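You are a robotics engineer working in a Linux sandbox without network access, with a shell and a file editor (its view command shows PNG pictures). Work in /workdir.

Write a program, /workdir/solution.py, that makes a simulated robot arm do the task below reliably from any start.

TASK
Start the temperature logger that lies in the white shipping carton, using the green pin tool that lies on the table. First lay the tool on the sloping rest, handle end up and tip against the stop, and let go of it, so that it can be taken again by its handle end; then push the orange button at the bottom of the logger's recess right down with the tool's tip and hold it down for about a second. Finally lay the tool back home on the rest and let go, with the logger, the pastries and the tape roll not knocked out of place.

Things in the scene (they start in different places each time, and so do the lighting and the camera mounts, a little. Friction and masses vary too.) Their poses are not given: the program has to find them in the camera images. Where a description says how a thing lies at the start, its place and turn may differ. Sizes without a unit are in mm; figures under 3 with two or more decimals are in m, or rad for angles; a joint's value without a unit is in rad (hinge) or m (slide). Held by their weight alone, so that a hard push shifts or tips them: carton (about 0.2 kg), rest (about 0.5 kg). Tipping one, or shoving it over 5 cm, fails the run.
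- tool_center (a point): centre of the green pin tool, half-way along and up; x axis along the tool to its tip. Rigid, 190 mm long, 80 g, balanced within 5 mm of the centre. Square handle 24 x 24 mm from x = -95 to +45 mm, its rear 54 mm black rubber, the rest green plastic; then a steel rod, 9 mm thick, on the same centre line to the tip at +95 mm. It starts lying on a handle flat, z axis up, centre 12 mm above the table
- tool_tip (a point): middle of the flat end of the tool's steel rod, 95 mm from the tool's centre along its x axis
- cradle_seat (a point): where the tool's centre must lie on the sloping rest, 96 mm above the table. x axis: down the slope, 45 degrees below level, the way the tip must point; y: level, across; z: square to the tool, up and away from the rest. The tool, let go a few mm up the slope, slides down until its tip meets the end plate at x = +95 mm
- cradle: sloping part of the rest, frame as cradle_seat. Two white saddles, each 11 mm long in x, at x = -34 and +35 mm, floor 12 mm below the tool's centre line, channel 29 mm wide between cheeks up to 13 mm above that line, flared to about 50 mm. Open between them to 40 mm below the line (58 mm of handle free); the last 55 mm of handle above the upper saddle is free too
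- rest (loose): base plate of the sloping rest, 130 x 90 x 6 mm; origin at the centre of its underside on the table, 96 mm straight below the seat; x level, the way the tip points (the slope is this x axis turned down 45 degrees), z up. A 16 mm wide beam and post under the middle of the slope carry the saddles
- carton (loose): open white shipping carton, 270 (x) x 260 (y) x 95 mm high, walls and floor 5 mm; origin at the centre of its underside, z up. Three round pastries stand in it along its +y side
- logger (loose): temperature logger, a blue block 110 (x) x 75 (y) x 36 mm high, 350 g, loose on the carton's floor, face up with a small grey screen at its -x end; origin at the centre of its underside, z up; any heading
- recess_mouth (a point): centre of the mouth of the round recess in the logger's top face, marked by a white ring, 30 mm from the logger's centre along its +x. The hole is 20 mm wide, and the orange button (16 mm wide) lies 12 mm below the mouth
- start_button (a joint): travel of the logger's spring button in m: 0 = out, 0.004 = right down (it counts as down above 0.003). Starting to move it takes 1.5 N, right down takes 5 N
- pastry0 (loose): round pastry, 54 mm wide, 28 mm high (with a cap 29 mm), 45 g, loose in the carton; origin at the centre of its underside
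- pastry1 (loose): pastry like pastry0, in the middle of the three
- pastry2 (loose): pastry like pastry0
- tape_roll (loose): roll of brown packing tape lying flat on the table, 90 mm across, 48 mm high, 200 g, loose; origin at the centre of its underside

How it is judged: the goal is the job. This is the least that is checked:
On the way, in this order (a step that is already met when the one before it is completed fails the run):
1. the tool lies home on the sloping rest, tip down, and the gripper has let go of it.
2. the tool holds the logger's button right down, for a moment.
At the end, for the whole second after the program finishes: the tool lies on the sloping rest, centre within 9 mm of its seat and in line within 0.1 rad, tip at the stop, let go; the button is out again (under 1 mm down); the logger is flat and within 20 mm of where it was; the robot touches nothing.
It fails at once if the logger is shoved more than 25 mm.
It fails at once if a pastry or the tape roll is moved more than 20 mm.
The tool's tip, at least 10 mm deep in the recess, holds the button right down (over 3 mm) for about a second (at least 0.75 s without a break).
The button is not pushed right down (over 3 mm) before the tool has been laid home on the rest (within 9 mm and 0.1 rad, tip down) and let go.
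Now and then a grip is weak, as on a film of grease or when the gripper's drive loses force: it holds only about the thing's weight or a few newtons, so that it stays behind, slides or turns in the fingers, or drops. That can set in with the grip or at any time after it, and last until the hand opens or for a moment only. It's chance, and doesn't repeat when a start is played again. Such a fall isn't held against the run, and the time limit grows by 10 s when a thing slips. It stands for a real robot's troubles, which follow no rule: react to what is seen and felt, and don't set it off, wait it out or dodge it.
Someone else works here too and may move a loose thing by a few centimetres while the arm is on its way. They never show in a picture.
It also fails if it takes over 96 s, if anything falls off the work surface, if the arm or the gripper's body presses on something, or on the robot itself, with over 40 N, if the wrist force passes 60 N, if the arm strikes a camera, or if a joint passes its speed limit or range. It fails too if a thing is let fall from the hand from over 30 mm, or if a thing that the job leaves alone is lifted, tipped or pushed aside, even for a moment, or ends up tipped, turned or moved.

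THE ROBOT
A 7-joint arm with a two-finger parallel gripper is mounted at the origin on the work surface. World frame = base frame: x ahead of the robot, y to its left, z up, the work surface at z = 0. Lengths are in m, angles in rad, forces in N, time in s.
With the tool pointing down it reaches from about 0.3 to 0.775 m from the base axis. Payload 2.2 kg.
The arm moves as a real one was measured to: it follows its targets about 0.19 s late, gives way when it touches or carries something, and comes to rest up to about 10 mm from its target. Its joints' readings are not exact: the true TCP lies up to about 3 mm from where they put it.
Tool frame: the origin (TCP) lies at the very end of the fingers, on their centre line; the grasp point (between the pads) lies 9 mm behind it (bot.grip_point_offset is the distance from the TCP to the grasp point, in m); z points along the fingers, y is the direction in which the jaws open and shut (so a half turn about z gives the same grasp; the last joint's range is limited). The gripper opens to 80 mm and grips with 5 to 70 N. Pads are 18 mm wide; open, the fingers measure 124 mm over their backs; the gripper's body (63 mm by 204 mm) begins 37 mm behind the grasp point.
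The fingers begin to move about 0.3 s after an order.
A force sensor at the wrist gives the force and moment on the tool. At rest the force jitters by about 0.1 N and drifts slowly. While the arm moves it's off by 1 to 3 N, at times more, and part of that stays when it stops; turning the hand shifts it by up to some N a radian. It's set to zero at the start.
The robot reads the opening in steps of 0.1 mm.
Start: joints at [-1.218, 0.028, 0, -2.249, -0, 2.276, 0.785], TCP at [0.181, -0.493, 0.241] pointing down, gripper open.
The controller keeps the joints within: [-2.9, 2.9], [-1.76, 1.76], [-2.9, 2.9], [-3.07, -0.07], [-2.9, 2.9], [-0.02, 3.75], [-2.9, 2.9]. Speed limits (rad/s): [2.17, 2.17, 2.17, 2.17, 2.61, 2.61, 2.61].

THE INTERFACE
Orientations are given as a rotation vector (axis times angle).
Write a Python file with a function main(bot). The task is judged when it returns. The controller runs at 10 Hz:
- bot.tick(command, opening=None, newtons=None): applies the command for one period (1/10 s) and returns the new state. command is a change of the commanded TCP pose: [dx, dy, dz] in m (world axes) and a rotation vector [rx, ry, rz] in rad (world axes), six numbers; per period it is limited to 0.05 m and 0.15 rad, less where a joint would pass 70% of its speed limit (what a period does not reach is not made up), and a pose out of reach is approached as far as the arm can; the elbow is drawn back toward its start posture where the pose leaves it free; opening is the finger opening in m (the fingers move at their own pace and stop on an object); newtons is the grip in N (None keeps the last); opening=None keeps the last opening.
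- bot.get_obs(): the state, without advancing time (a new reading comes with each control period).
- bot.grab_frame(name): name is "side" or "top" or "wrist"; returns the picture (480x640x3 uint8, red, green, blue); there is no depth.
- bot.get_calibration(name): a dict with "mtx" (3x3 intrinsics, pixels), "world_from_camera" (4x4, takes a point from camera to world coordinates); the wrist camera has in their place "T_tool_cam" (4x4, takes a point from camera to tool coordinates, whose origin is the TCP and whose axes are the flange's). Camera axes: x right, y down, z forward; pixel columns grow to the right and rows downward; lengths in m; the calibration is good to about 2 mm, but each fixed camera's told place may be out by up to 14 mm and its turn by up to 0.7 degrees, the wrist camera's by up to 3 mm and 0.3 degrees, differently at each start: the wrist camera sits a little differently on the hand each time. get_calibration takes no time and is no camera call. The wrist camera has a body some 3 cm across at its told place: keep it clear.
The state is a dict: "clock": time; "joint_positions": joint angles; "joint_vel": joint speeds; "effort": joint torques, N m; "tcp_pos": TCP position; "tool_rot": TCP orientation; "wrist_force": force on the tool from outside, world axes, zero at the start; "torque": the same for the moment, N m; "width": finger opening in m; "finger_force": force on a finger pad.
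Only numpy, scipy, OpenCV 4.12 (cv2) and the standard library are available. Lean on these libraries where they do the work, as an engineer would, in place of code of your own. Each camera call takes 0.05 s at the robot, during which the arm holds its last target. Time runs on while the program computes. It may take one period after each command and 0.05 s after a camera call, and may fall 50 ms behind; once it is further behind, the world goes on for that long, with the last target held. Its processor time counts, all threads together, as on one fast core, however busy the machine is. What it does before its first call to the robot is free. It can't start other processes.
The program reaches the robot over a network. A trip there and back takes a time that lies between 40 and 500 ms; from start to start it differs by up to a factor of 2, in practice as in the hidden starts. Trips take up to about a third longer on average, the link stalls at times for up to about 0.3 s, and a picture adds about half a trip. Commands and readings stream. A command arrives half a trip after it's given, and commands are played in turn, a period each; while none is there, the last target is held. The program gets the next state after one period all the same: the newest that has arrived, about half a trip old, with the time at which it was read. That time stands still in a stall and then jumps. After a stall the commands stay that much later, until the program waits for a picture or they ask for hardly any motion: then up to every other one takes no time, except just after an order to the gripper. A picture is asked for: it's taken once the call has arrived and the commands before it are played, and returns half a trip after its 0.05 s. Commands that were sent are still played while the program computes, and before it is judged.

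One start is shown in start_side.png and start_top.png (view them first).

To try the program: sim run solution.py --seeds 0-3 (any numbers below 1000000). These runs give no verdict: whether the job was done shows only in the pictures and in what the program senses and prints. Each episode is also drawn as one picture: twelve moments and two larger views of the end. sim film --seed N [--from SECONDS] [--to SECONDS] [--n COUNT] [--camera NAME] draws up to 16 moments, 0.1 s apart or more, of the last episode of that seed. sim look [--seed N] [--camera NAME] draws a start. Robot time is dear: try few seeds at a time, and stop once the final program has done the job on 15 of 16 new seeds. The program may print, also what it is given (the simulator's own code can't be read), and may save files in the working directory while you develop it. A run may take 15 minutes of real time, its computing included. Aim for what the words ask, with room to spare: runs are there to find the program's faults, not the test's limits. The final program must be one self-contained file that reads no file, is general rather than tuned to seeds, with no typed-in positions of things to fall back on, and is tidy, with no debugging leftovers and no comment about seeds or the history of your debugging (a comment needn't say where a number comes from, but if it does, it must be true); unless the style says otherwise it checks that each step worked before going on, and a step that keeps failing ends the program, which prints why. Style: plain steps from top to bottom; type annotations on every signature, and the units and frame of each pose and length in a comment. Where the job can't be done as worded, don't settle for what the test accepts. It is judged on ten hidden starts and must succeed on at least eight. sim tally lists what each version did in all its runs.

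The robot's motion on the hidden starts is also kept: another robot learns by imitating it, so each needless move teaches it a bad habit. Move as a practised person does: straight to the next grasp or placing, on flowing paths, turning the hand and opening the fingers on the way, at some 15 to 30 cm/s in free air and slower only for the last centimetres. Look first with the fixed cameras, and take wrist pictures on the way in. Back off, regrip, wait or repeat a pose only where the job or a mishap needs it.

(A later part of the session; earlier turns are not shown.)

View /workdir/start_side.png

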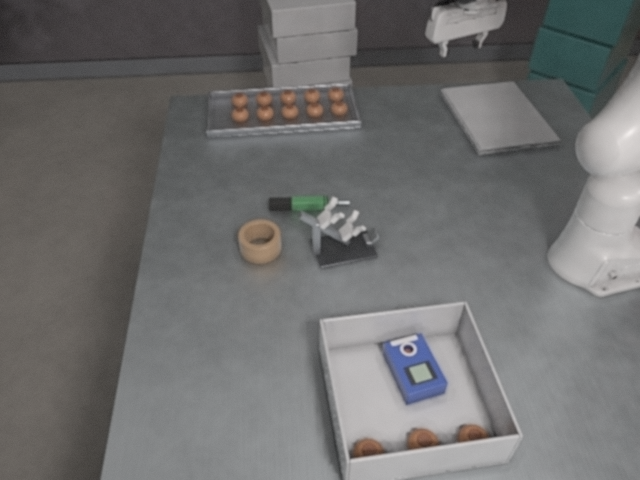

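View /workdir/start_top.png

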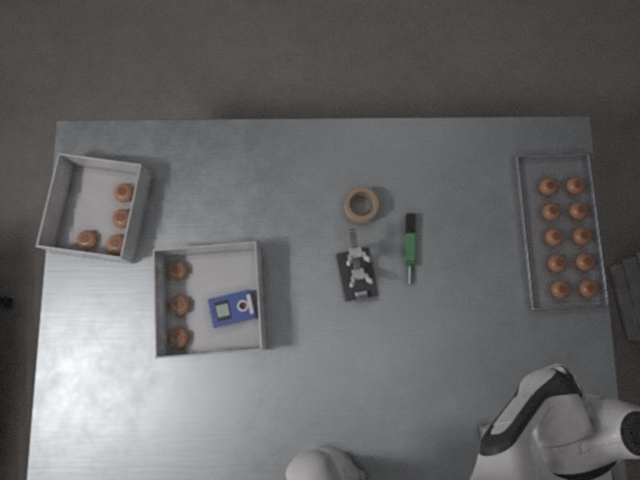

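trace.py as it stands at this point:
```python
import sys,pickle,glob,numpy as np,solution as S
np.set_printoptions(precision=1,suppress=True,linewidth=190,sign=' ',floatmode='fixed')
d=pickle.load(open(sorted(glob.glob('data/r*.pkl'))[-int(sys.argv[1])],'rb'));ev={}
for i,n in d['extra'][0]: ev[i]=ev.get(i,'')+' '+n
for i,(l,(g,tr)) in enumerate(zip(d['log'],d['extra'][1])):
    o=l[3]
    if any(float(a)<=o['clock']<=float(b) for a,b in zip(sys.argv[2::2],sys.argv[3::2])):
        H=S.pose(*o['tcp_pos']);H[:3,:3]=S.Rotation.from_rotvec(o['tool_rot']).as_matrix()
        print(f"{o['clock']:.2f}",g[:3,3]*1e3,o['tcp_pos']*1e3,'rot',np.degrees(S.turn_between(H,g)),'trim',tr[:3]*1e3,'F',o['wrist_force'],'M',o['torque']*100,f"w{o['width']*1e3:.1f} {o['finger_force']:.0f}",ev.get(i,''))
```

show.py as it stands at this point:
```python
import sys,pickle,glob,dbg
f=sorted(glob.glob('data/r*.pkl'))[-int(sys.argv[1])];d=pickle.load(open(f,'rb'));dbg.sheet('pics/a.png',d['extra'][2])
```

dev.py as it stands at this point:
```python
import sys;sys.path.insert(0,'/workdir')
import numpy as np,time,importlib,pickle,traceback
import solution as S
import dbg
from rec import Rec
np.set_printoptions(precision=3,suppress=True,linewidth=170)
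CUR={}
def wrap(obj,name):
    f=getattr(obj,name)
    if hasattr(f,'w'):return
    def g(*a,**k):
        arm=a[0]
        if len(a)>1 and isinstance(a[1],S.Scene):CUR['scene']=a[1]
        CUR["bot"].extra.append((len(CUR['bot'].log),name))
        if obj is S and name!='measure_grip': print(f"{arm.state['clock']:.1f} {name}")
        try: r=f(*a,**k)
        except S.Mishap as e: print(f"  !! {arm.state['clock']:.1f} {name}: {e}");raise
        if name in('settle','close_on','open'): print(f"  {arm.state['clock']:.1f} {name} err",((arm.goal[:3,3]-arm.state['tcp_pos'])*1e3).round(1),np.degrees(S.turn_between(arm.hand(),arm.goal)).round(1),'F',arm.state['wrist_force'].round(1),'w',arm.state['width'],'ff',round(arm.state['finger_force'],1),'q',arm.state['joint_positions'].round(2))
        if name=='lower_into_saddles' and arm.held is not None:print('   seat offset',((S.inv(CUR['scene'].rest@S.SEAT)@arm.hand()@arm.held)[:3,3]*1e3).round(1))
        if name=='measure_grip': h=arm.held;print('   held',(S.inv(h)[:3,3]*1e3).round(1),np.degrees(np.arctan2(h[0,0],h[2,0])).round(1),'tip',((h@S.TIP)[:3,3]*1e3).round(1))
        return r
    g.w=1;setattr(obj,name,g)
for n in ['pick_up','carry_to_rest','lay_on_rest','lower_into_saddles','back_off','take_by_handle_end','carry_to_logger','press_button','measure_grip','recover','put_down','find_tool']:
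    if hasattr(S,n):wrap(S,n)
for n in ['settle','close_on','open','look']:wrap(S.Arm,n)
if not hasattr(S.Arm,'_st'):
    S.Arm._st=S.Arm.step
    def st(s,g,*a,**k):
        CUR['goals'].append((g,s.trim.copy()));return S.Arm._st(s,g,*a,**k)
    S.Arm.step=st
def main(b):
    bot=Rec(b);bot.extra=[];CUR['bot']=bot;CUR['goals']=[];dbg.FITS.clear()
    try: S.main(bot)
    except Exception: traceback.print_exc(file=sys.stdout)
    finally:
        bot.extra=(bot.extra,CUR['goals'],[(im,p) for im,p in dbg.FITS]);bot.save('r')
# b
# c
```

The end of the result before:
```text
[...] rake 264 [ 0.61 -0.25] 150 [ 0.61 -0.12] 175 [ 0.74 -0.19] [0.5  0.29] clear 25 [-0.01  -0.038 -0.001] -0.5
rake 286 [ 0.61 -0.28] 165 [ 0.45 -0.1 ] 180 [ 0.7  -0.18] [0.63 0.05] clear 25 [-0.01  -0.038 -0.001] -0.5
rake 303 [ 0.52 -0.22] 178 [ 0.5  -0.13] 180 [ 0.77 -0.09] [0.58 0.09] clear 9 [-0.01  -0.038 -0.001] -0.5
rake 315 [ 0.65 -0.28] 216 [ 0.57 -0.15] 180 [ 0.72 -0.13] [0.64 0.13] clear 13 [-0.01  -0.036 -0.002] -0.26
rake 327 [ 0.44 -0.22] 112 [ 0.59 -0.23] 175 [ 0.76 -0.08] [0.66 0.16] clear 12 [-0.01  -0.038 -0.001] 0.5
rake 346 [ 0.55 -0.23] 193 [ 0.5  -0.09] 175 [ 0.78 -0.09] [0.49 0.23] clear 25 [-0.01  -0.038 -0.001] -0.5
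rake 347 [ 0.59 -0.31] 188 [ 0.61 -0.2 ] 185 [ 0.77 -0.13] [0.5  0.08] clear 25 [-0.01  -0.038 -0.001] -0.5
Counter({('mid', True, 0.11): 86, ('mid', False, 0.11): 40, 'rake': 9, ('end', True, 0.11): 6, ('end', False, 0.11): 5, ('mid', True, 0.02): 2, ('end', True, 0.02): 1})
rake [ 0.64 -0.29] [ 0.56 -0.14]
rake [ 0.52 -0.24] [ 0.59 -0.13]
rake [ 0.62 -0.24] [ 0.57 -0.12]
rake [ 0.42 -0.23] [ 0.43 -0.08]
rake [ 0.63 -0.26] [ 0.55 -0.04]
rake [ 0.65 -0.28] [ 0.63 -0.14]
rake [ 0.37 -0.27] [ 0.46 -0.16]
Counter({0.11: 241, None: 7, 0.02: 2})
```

```bash
cd /workdir && sed -i "s/'pick_up','carry_to_rest'/'pick_up','approach','rake_clear','carry_to_rest'/" dev.py && sim run dev.py --seeds 303,264,282,262 > o.txt; grep -v -e 'fit ' -e held -e ' open ' o.txt; sim tally | tail -2
```

```text
seed 303: ran (41.03 s, 1.16 s of it while the program computed)
  peaks (forces smoothed over 0.04 s; joint_speed as a share of its limit): {'wrist_N': 8.56, 'joint_speed': 0.65}
  printed:
    0.0 pick_up
    there is no room to take the tool: raking it clear
    0.0 rake_clear
    0.0 approach
    6.8 approach
      14.0 close_on err [ 0.9 -1.8 -4.5] [0.6 0.1 0.5] F [-1.  -0.1  0.9] w 0.023595 ff 49.9 q [-0.47  0.85 -0.01 -1.59 -0.24  1.81 -2.61]
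    14.0 carry_to_rest
    16.3 lay_on_rest
    16.7 lower_into_saddles
       seat offset [-2.9 -0.9  3.4]
    19.9 back_off
    21.7 take_by_handle_end
      23.7 close_on err [-1.9  1.1  0.7] [ 0.1 -0.6  0. ] F [-1.3  0.4  0.9] w 0.023452 ff 50.0 q [-0.24  0.39 -0.01 -2.01 -0.07  2.12 -2.52]
    24.6 carry_to_logger
    28.3 press_button
    31.9 carry_to_rest
    34.7 lay_on_rest
    35.1 lower_into_saddles
       seat offset [-6.2 -0.4  4.9]
    38.3 back_off
    done at 39.6 s: the logger is started and the tool lies home on the rest
    /workdir/data/r1799221267.2.pkl
seed 264: ran (62.66 s, 1.63 s of it while the program computed)
  peaks (forces smoothed over 0.04 s; joint_speed as a share of its limit): {'wrist_N': 8.21, 'joint_speed': 0.62}; upsets: ['pin_tool was moved 24 mm at 2.3 s']
  printed:
    0.0 pick_up
    there is no room to take the tool: raking it clear
    0.0 rake_clear
    0.0 approach
    7.1 approach
      14.1 close_on err [ 2.4 -1.4 -1.7] [ 0.1 -0.   0. ] F [0.3 0.3 0.3] w 0.023738000000000002 ff 49.7 q [-0.57  0.97  0.11 -1.35 -0.06  1.79 -2.25]
    14.1 carry_to_rest
    16.5 lay_on_rest
    16.9 lower_into_saddles
       seat offset [ 7.1 12.3 94.2]
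    the tool caught on the rest
    the rest cannot be made out: looking past the handle
    the rest cannot be made out: looking past the handle
      !! 21.7 lay_on_rest: the tool does not go into the rest
    mishap at 21.7 s: the tool does not go into the rest
    21.7 recover
    21.7 put_down
      26.5 settle err [ 4.2 -5.9 -4.6] [-0.1  0.7 -0.1] F [ 0.2  0.7 -1.1] w 0.023881 ff 12.0 q [-0.47  0.85 -0.04 -1.55  0.04  1.97 -2.38]
    28.0 find_tool
    28.4 pick_up
    28.4 approach
      32.1 close_on err [ 2.5 -1.7 -2.3] [0.1 0.2 0. ] F [ 0.1  0.7 -0.1] w 0.023738000000000002 ff 49.7 q [-0.49  0.94 -0.02 -1.4   0.02  1.82 -2.36]
    32.1 carry_to_rest
    34.7 lay_on_rest
    the rest cannot be made out: looking past the handle
    36.4 lower_into_saddles
       seat offset [-3.1  0.1  4. ]
    39.9 back_off
    41.8 take_by_handle_end
      43.9 close_on err [-1.9  2.  -0.1] [ 0.  -0.   0.7] F [ 0.9  0.7 -0.2] w 0.023452 ff 49.9 q [-0.2   0.93  0.01 -1.08  0.04  1.74 -2.02]
    44.7 carry_to_logger
    49.1 press_button
    52.5 carry_to_rest
    56.0 lay_on_rest
    56.5 lower_into_saddles
       seat offset [-2.1  1.   4.4]
    60.0 back_off
    done at 61.2 s: the logger is started and the tool lies home on the rest
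    /workdir/data/r1799221287.6.pkl
seed 282: ran (38.11 s, 1.13 s of it while the program computed)
  peaks (forces smoothed over 0.04 s; joint_speed as a share of its limit): {'wrist_N': 8.89, 'joint_speed': 0.7}; upsets: ['pin_tool was moved 18 mm at 2.7 s']
  printed:
    0.0 pick_up
    0.0 approach
      7.3 close_on err [-0.3  3.6  2.9] [0.5 0.2 0.3] F [ 0.2 -0.1  1.1] w 0.023881 ff 48.9 q [-0.64  1.14  0.07 -1.04 -0.06  1.83 -2.31]
    7.3 carry_to_rest
    10.4 lay_on_rest
    11.0 lower_into_saddles
       seat offset [-4.9 -0.8  4.9]
    16.0 back_off
    18.1 take_by_handle_end
      20.1 close_on err [-1.3  0.3  1.7] [ 0.4 -0.1 -0. ] F [ 0.4  0.7 -0.3] w 0.023452 ff 49.9 q [ 2.12 -0.57 -2.01 -2.19 -0.65  2.05 -2.  ]
    21.1 carry_to_logger
    24.8 press_button
    28.3 carry_to_rest
    31.2 lay_on_rest
    31.8 lower_into_saddles
       seat offset [-3.7  0.5  3.5]
    35.4 back_off
    done at 36.6 s: the logger is started and the tool lies home on the rest
    /workdir/data/r1799221262.6.pkl
seed 262: ran (34.66 s, 0.97 s of it while the program computed)
  peaks (forces smoothed over 0.04 s; joint_speed as a share of its limit): {'wrist_N': 9.6, 'joint_speed': 0.53}; upsets: ['pin_tool was moved 32 mm at 2.5 s']
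  printed:
    0.0 pick_up
    0.0 approach
      7.0 close_on err [ 3. -1. -1.] [ 0.2 -0.1 -0. ] F [ 0.5  0.3 -0.4] w 0.023452 ff 49.8 q [-0.69  0.95  0.11 -1.4   0.03  1.84 -2.12]
    7.0 carry_to_rest
    9.4 lay_on_rest
    9.8 lower_into_saddles
       seat offset [-0.  -0.8  3.6]
    13.6 back_off
    15.3 take_by_handle_end
      17.4 close_on err [-2.8  1.5  0.7] [ 0.3 -0.5  0.1] F [0.  0.3 0.1] w 0.023452 ff 49.9 q [-0.21  0.77 -0.02 -1.37 -0.07  1.87 -2.51]
    18.3 carry_to_logger
    22.1 press_button
    25.5 carry_to_rest
    28.4 lay_on_rest
    28.9 lower_into_saddles
       seat offset [-6.9  0.8  2.7]
    31.9 back_off
    done at 33.2 s: the logger is started and the tool lies home on the rest
    /workdir/data/r1799221258.0.pkl
seed 262 drawn, picture: /workdir/pics/film_51_262.png
seed 264 drawn, picture: /workdir/pics/film_51_264.png
seed 282 drawn, picture: /workdir/pics/film_51_282.png
seed 303 drawn, picture: /workdir/pics/film_51_303.png
4 run
version 15, dev.py: 4 runs, on seeds 262,264,282,303; peak wrist force 10 N, highest fall 2 mm, largest shift of a thing to be left alone 2 mm
The program as it stands hasn't run.
```

```bash
cd /workdir && grep -A75 'seed 264: ran' o.txt | grep -e 'fit rest' -e '^    [0-9t]' | cut -c1-150; python trace.py 1 15.8 18 | cut -c1-150; python show.py 1; python - <<'E'
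import pickle,glob,numpy as np,solution as S
np.set_printoptions(precision=2,suppress=True,linewidth=200)
d=pickle.load(open('data/r1799221262.6.pkl','rb'))
for l,(g,t) in list(zip(d['log'],d['extra'][1]))[::4]:
    o=l[3]
    if 7<o['clock']:print(round(o['clock'],1),S.coordinates(g),o['joint_positions'],(t[:3]*1e3).round())
E
```

View /workdir/pics/a.png

```text
    0.0 pick_up
    there is no room to take the tool: raking it clear
    0.0 rake_clear
    0.0 approach
       fit rest pos [ 617.2 -111.1   -2.6] ypr [173.   -0.    0.6] d [ -5.1 -12.4  -2.6] [-2.  -0.   0.6] sup 0.44
    7.1 approach
    14.1 carry_to_rest
    16.5 lay_on_rest
       fit rest pos [728.5 -87.2   0.4] ypr [176.  -0.   0.] d [-5.5  4.1  0.4] [-3. -0.  0.] sup 0.67
    16.9 lower_into_saddles
    the tool caught on the rest
       fit rest pos [ 766.3 -171.5   -0.7] ypr [161.9   0.   -0.1] d [-3.2 -2.6 -0.7] [-2.1  0.  -0.1] sup 0.13
    the rest cannot be made out: looking past the handle
       fit rest pos [ 670.7 -111.3    0.2] ypr [151.1   0.2  -0.1] d [ 4.2 -0.2  0.2] [-4.9  0.2 -0.1] sup 0.19
    the rest cannot be made out: looking past the handle
    21.7 recover
    21.7 put_down
    28.0 find_tool
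    28.4 pick_up
    28.4 approach
    32.1 carry_to_rest
    34.7 lay_on_rest
       fit rest pos [ 764.5 -178.4    0.5] ypr [159.9   0.    0.1] d [-1.  -3.3  0.5] [-0.1  0.   0.1] sup 0.18
    the rest cannot be made out: looking past the handle
       fit rest pos [ 656.1 -103.6    0.7] ypr [151.4  -0.1   0.1] d [ 2.8 -0.5  0.7] [-4.6 -0.1  0.1] sup 0.62
    36.4 lower_into_saddles
    39.9 back_off
       fit rest pos [ 656.7 -110.3    1. ] ypr [149.7  -0.2   0.7] d [1.  1.4 1. ] [-1.7 -0.2  0.7] sup 0.56
    41.8 take_by_handle_end
    44.7 carry_to_logger
    49.1 press_button
    52.5 carry_to_rest
    56.0 lay_on_rest
       fit rest pos [ 656.9 -111.8    0.5] ypr [149.8  -0.    0.7] d [1.8 0.5 0.5] [ 0.  -0.   0.7] sup 0.83
    56.5 lower_into_saddles
    60.0 back_off
15.88 [ 577.9 -148.9  173.9] [ 580.6 -201.1  164.9] rot [ -5.2 -12.7   8.8] trim [-7.7  3.3  1.0] F [-0.6 -1.1 -2.9] M [-18.8 -25.8   0.6] w23.6 50 
15.97 [ 581.5 -133.5  174.4] [ 582.4 -184.5  165.0] rot [ -4.8 -13.0   8.8] trim [-8.7  3.3  1.5] F [-2.7  0.5 -0.2] M [-14.8 -15.3   0.4] w23.6 50 
16.07 [ 584.8 -119.6  173.3] [ 583.9 -168.7  165.8] rot [ -4.3 -12.8   8.6] trim [-9.5  3.3  2.0] F [-1.9  1.4  0.4] M [-12.5  -5.1   1.1] w23.6 50 
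16.18 [ 587.2 -109.2  170.0] [ 585.5 -151.9  166.9] rot [ -3.5 -11.4   7.7] trim [-10.2   3.2   2.5] F [-0.4  0.1 -0.4] M [-9.1  5.9 -0.1] w23.6 50 
16.28 [ 588.5 -103.7  165.3] [ 586.8 -136.4  168.0] rot [-2.8 -9.1  6.2] trim [-10.8   3.1   2.9] F [ 0.3  1.2 -1.4] M [-6.4 16.3  1.6] w23.6 50 
16.37 [ 588.9 -101.9  161.7] [ 587.5 -124.0  168.4] rot [-2.1 -6.6  4.6] trim [-11.2   3.0   3.3] F [-0.6 -0.3 -0.7] M [-2.3 22.7  2.7] w23.6 50 
16.48 [ 588.9 -101.8  160.3] [ 586.8 -109.3  167.0] rot [-1.4 -3.4  2.4] trim [-11.6   2.9   3.6] F [ 0.5  0.7 -1.5] M [  2.9  34.3   3.5] w23.6 50 
16.58 [ 588.9 -101.8  160.3] [ 584.7 -101.0  163.9] rot [-1.0 -1.7  1.1] trim [-11.6   2.6   3.7] F [-0.1  0.7 -2.0] M [  2.0  41.7   3.2] w23.6 50  l
16.68 [ 588.9 -101.8  160.3] [582.5 -97.2 160.2] rot [-0.8 -0.9  0.4] trim [-11.0   2.0   3.6] F [ 0.1  0.7 -2.0] M [  0.6  44.0   2.9] w23.6 50 
17.12 [ 590.0 -101.7  159.9] [581.2 -98.7 158.1] rot [-0.3 -0.3 -0.3] trim [-9.4  0.9  3.7] F [-0.0  0.9 -1.2] M [-6.0 45.4  2.6] w23.6 50  measure_gr
17.22 [ 593.7 -101.1  158.7] [581.4 -98.7 158.2] rot [-0.3 -0.3 -0.3] trim [-7.6  0.2  4.2] F [-0.2  0.8 -1.4] M [-4.3 46.1  3.5] w23.6 50 
17.32 [600.9 -99.9 156.3] [582.0 -98.9 158.6] rot [-0.2 -0.3 -0.3] trim [-5.8 -0.6  4.7] F [-0.1  0.3 -1.5] M [-3.8 46.4  1.3] w23.6 50 
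17.42 [610.7 -98.4 153.0] [582.7 -99.0 159.1] rot [-0.1 -0.4 -0.2] trim [-4.1 -1.3  5.1] F [-0.3  0.6 -1.8] M [-4.9 50.6  1.5] w23.6 50 
17.52 [621.5 -96.6 149.3] [585.4 -98.5 160.4] rot [ 0.1 -0.4 -0.3] trim [-2.6 -2.0  5.4] F [-1.6  0.8 -0.9] M [-4.6 53.7  1.4] w23.6 50 
17.60 [632.4 -94.9 145.7] [590.9 -97.6 161.5] rot [ 0.2 -0.3 -0.4] trim [-1.8 -2.8  5.4] F [-0.6  0.4 -0.3] M [-5.0 52.9  2.9] w23.6 50 
17.72 [643.2 -93.1 142.1] [602.3 -96.2 161.0] rot [ 0.3 -0.0 -0.7] trim [-1.8 -3.7  5.0] F [-0.1  1.7 -1.4] M [-3.6 51.1  3.4] w23.6 50 
17.82 [654.1 -91.4 138.4] [613.7 -95.1 158.3] rot [ 0.3  0.1 -0.8] trim [-1.9 -4.3  4.1] F [-0.9  2.0 -1.0] M [-3.9 49.8  3.9] w23.6 50 
17.90 [665.0 -89.7 134.8] [623.3 -94.4 154.7] rot [ 0.3  0.0 -0.8] trim [-2.1 -4.7  3.3] F [-0.2  0.6 -1.3] M [-2.2 50.1  2.0] w23.6 50 
7.0 [ 0.57 -0.39  0.01  2.53 -0.35 -0.  ] [-0.65  1.14  0.07 -1.03 -0.07  1.83 -2.31] [-0. -2. -3.]
7.4 [ 0.57 -0.39  0.01  2.53 -0.35 -0.  ] [-0.64  1.14  0.06 -1.04 -0.06  1.84 -2.31] [-0. -2. -3.]
7.8 [ 0.57 -0.39  0.07  2.53 -0.35 -0.  ] [-0.63  1.14  0.05 -1.04 -0.05  1.84 -2.31] [-1.  2. -0.]
8.1 [ 0.57 -0.38  0.16  2.54 -0.33 -0.  ] [-0.63  1.12  0.05 -1.05 -0.04  1.84 -2.31] [-1.  3.  2.]
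8.6 [ 0.54 -0.3   0.17  2.69 -0.18 -0.  ] [-0.63  0.9   0.05 -1.11 -0.03  1.7  -2.32] [-2.  3.  2.]
9.0 [ 0.5  -0.22  0.17  2.86 -0.02 -0.  ] [-0.58  0.62  0.06 -1.51 -0.03  1.95 -2.37] [-4.  4.  2.]
9.4 [ 0.47 -0.14  0.17  3.02  0.15 -0.  ] [-0.53  0.33  0.11 -2.03 -0.03  2.29 -2.43] [-8.  5.  1.]
9.8 [ 0.43 -0.05  0.18  3.19  0.32 -0.  ] [-0.48  0.09  0.17 -2.43  0.03  2.61 -2.52] [-9.  4.  2.]
10.2 [ 0.41  0.01  0.17  3.31  0.44 -0.  ] [-0.32 -0.09  0.21 -2.72  0.27  2.87 -2.72] [-10.   4.   3.]
10.6 [ 0.41  0.02  0.16  3.32  0.45 -0.  ] [ 0.17 -0.19 -0.08 -2.92  0.45  3.12 -2.85] [-11.   3.   4.]
11.5 [ 0.41  0.01  0.14  3.3   0.44 -0.02] [ 0.48 -0.19 -0.37 -2.96  0.45  3.22 -2.87] [-7.  5.  4.]
11.9 [ 0.43  0.01  0.11  3.29  0.44 -0.03] [ 0.98 -0.18 -0.93 -2.96  0.32  3.3  -2.83] [-4.  8.  4.]
12.2 [ 0.44  0.01  0.11  3.29  0.44 -0.03] [ 1.37 -0.15 -1.36 -2.94  0.18  3.34 -2.72] [ 4.  8. -0.]
12.7 [ 0.44  0.01  0.11  3.29  0.44 -0.03] [ 1.98 -0.14 -1.93 -2.89  0.21  3.38 -2.71] [ 12.   5. -10.]
13.1 [ 0.44  0.01  0.11  3.29  0.44 -0.03] [ 2.25 -0.15 -2.17 -2.86  0.31  3.4  -2.78] [ 17.   3. -25.]
13.5 [ 0.44  0.01  0.11  3.29  0.44 -0.03] [ 2.33 -0.22 -2.27 -2.84  0.31  3.43 -2.81] [ 16.   4. -31.]
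13.9 [ 0.44  0.01  0.11  3.29  0.44 -0.03] [ 2.33 -0.25 -2.28 -2.83  0.31  3.43 -2.82] [ 14.   6. -26.]
14.3 [ 0.44  0.02  0.09  3.29  0.44 -0.03] [ 2.3  -0.26 -2.26 -2.83  0.29  3.43 -2.82] [ 12.   5. -18.]
14.7 [ 0.44  0.02  0.09  3.29  0.44 -0.03] [ 2.34 -0.26 -2.29 -2.83  0.29  3.45 -2.82] [ 12.   5. -17.]
15.1 [ 0.44  0.02  0.09  3.29  0.44 -0.03] [ 2.42 -0.27 -2.36 -2.83  0.29  3.47 -2.82] [ 13.   5. -19.]
15.5 [ 0.44  0.02  0.09  3.29  0.44 -0.03] [ 2.44 -0.27 -2.38 -2.82  0.3   3.47 -2.82] [ 14.   5. -24.]
15.9 [ 0.44  0.02  0.09  3.29  0.44 -0.03] [ 2.45 -0.29 -2.4  -2.81  0.3   3.47 -2.82] [ 14.   5. -24.]
16.3 [ 0.43  0.01  0.1   3.29  0.44 -0.03] [ 2.45 -0.29 -2.4  -2.81  0.3   3.47 -2.82] [ 14.   4. -24.]
16.7 [ 0.43  0.01  0.12  3.3   0.27 -0.02] [ 2.39 -0.28 -2.34 -2.82  0.29  3.47 -2.81] [ 12.   4. -24.]
17.1 [ 0.45  0.02  0.15  3.32 -0.04 -0.01] [ 2.23 -0.09 -2.2  -2.77  0.16  3.05 -2.66] [  9.   1. -23.]
17.5 [ 0.46  0.02  0.16  3.33 -0.26  0.  ] [ 2.12 -0.03 -2.08 -2.55 -0.1   2.51 -2.42] [  8.  -1. -20.]
18.2 [ 0.46  0.02  0.16  3.33 -0.27  0.  ] [ 1.99 -0.28 -1.94 -2.34 -0.37  2.17 -2.22] [ 13.   2. -23.]
18.6 [ 0.48  0.02  0.14  3.32 -0.27  0.03] [ 1.99 -0.33 -1.93 -2.31 -0.42  2.14 -2.18] [ 13.   7. -21.]
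19.0 [ 0.49  0.02  0.13  3.32 -0.27  0.04] [ 2.1  -0.47 -2.01 -2.23 -0.54  2.08 -2.08] [ 12.   9. -22.]
19.4 [ 0.49  0.02  0.13  3.32 -0.27  0.04] [ 2.12 -0.55 -2.02 -2.19 -0.6   2.05 -2.04] [ 11.   6. -23.]
19.8 [ 0.49  0.02  0.13  3.32 -0.27  0.04] [ 2.12 -0.57 -2.02 -2.19 -0.64  2.05 -2.02] [ 12.   3. -23.]
20.2 [ 0.49  0.02  0.13  3.32 -0.27  0.04] [ 2.12 -0.57 -2.01 -2.19 -0.66  2.04 -2.  ] [ 12.   3. -23.]
20.6 [ 0.46  0.02  0.16  3.32 -0.27  0.04] [ 2.08 -0.58 -1.97 -2.19 -0.66  2.03 -2.  ] [ 11.   4. -21.]
21.3 [ 0.46  0.02  0.18  3.32 -0.27  0.04] [ 1.9  -0.52 -1.8  -2.26 -0.62  2.01 -2.01] [  8.   3. -23.]
21.7 [ 0.46  0.02  0.26  3.32 -0.25  0.04] [ 1.8  -0.49 -1.68 -2.26 -0.55  1.96 -2.05] [  4.   1. -21.]
22.1 [ 0.51  0.07  0.28  3.36 -0.05  0.03] [ 1.56 -0.4  -1.39 -2.2  -0.43  1.88 -2.14] [  4.   1. -21.]
22.5 [0.56 0.13 0.28 3.4  0.19 0.02] [ 1.62 -0.26 -1.4  -2.21 -0.3   2.15 -2.2 ] [  5.   1. -22.]
22.9 [0.61 0.18 0.28 3.44 0.42 0.01] [ 2.02 -0.15 -1.76 -2.2  -0.26  2.43 -2.21] [  6.   0. -22.]
23.3 [ 0.64  0.21  0.28  3.46  0.54 -0.  ] [ 2.3  -0.29 -1.99 -2.13 -0.59  2.64 -1.97] [  6.   1. -22.]
24.0 [ 0.64  0.21  0.28  3.46  0.54 -0.  ] [ 2.37 -0.4  -2.04 -2.08 -0.74  2.67 -1.87] [ 10.   5. -22.]
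24.4 [ 0.65  0.21  0.24  3.45  0.53 -0.  ] [ 2.42 -0.45 -2.08 -2.04 -0.85  2.68 -1.78] [ 22.  18. -19.]
24.8 [ 0.65  0.21  0.21  3.45  0.53 -0.  ] [ 2.53 -0.57 -2.2  -1.98 -1.04  2.73 -1.65] [ 23.  21. -19.]
25.4 [ 0.65  0.21  0.21  3.45  0.53 -0.  ] [ 2.54 -0.63 -2.2  -1.96 -1.13  2.73 -1.59] [ 21.  15. -19.]
25.8 [ 0.65  0.21  0.2   3.45  0.53 -0.  ] [ 2.51 -0.64 -2.18 -1.96 -1.16  2.73 -1.58] [ 15.   8. -21.]
26.2 [ 0.65  0.21  0.19  3.45  0.53 -0.  ] [ 2.49 -0.67 -2.17 -1.97 -1.2   2.7  -1.56] [ 10.   6. -21.]
26.6 [ 0.65  0.21  0.19  3.45  0.53 -0.  ] [ 2.49 -0.69 -2.16 -1.98 -1.25  2.69 -1.52] [  8.   8. -24.]
27.0 [ 0.65  0.21  0.19  3.45  0.53 -0.  ] [ 2.48 -0.71 -2.15 -1.98 -1.29  2.68 -1.5 ] [  2.   6. -35.]
27.4 [ 0.65  0.21  0.19  3.45  0.53 -0.  ] [ 2.47 -0.73 -2.14 -1.98 -1.35  2.68 -1.46] [ -3.   4. -44.]
27.8 [ 0.65  0.21  0.19  3.45  0.53 -0.  ] [ 2.45 -0.74 -2.13 -1.99 -1.4   2.68 -1.43] [ -6.   3. -49.]
28.2 [ 0.65  0.21  0.19  3.45  0.53 -0.  ] [ 2.44 -0.76 -2.11 -1.99 -1.43  2.67 -1.4 ] [ -7.   3. -50.]
28.6 [ 0.65  0.21  0.19  3.45  0.53 -0.  ] [ 2.43 -0.77 -2.09 -1.99 -1.45  2.66 -1.4 ] [  7.   8. -17.]
29.0 [0.65 0.21 0.26 3.45 0.52 0.  ] [ 2.39 -0.78 -2.02 -1.98 -1.38  2.58 -1.46] [ 15.  10. -13.]
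29.4 [0.62 0.17 0.29 3.42 0.37 0.  ] [ 2.33 -0.78 -1.88 -1.93 -1.2   2.46 -1.61] [ 17.  10. -13.]
29.8 [0.56 0.11 0.29 3.38 0.14 0.01] [ 2.19 -0.72 -1.72 -1.93 -0.97  2.26 -1.77] [ 16.   9. -15.]
30.2 [ 0.5   0.06  0.29  3.34 -0.09  0.02] [ 1.98 -0.65 -1.59 -2.02 -0.77  2.07 -1.88] [ 16.   9. -16.]
30.6 [ 0.46  0.02  0.27  3.31 -0.26  0.02] [ 1.79 -0.58 -1.48 -2.07 -0.61  1.86 -1.99] [ 15.   9. -17.]
31.0 [ 0.46  0.02  0.22  3.31 -0.26  0.02] [ 1.66 -0.51 -1.45 -2.12 -0.5   1.76 -2.08] [ 14.  10. -18.]
31.4 [ 0.46  0.02  0.21  3.31 -0.26  0.02] [ 1.74 -0.43 -1.61 -2.22 -0.47  1.89 -2.11] [ 12.  10. -19.]
32.2 [ 0.47  0.02  0.19  3.31 -0.25  0.02] [ 1.79 -0.39 -1.67 -2.24 -0.46  1.95 -2.12] [ 14.  10. -23.]
32.6 [ 0.48  0.02  0.16  3.31 -0.25  0.02] [ 1.9  -0.4  -1.81 -2.26 -0.48  2.04 -2.12] [ 14.  10. -23.]
33.0 [ 0.48  0.02  0.16  3.31 -0.25  0.02] [ 1.99 -0.46 -1.9  -2.25 -0.55  2.06 -2.09] [ 17.  13. -22.]
33.5 [ 0.48  0.02  0.16  3.31 -0.25  0.02] [ 2.01 -0.5  -1.91 -2.23 -0.57  2.06 -2.06] [ 18.  12. -21.]
33.8 [ 0.48  0.02  0.16  3.31 -0.25  0.02] [ 2.01 -0.52 -1.91 -2.22 -0.59  2.06 -2.04] [ 19.  10. -23.]
34.2 [ 0.49  0.02  0.15  3.31 -0.25  0.02] [ 2.01 -0.53 -1.92 -2.22 -0.61  2.06 -2.03] [ 17.   8. -23.]
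34.7 [ 0.49  0.02  0.14  3.31 -0.25  0.02] [ 2.05 -0.56 -1.95 -2.2  -0.64  2.05 -2.02] [ 16.   9. -24.]
35.0 [ 0.49  0.02  0.14  3.31 -0.25  0.02] [ 2.06 -0.59 -1.96 -2.19 -0.66  2.04 -2.  ] [ 17.   9. -24.]
35.4 [ 0.49  0.02  0.14  3.31 -0.25  0.02] [ 2.06 -0.6  -1.96 -2.19 -0.67  2.04 -2.  ] [ 17.   9. -24.]
35.9 [ 0.47  0.02  0.16  3.31 -0.25  0.02] [ 2.06 -0.6  -1.96 -2.19 -0.67  2.04 -2.  ] [ 16.  10. -23.]
36.2 [ 0.45  0.01  0.18  3.31 -0.26  0.02] [ 1.92 -0.57 -1.82 -2.24 -0.64  2.01 -2.  ] [ 15.   9. -24.]
```

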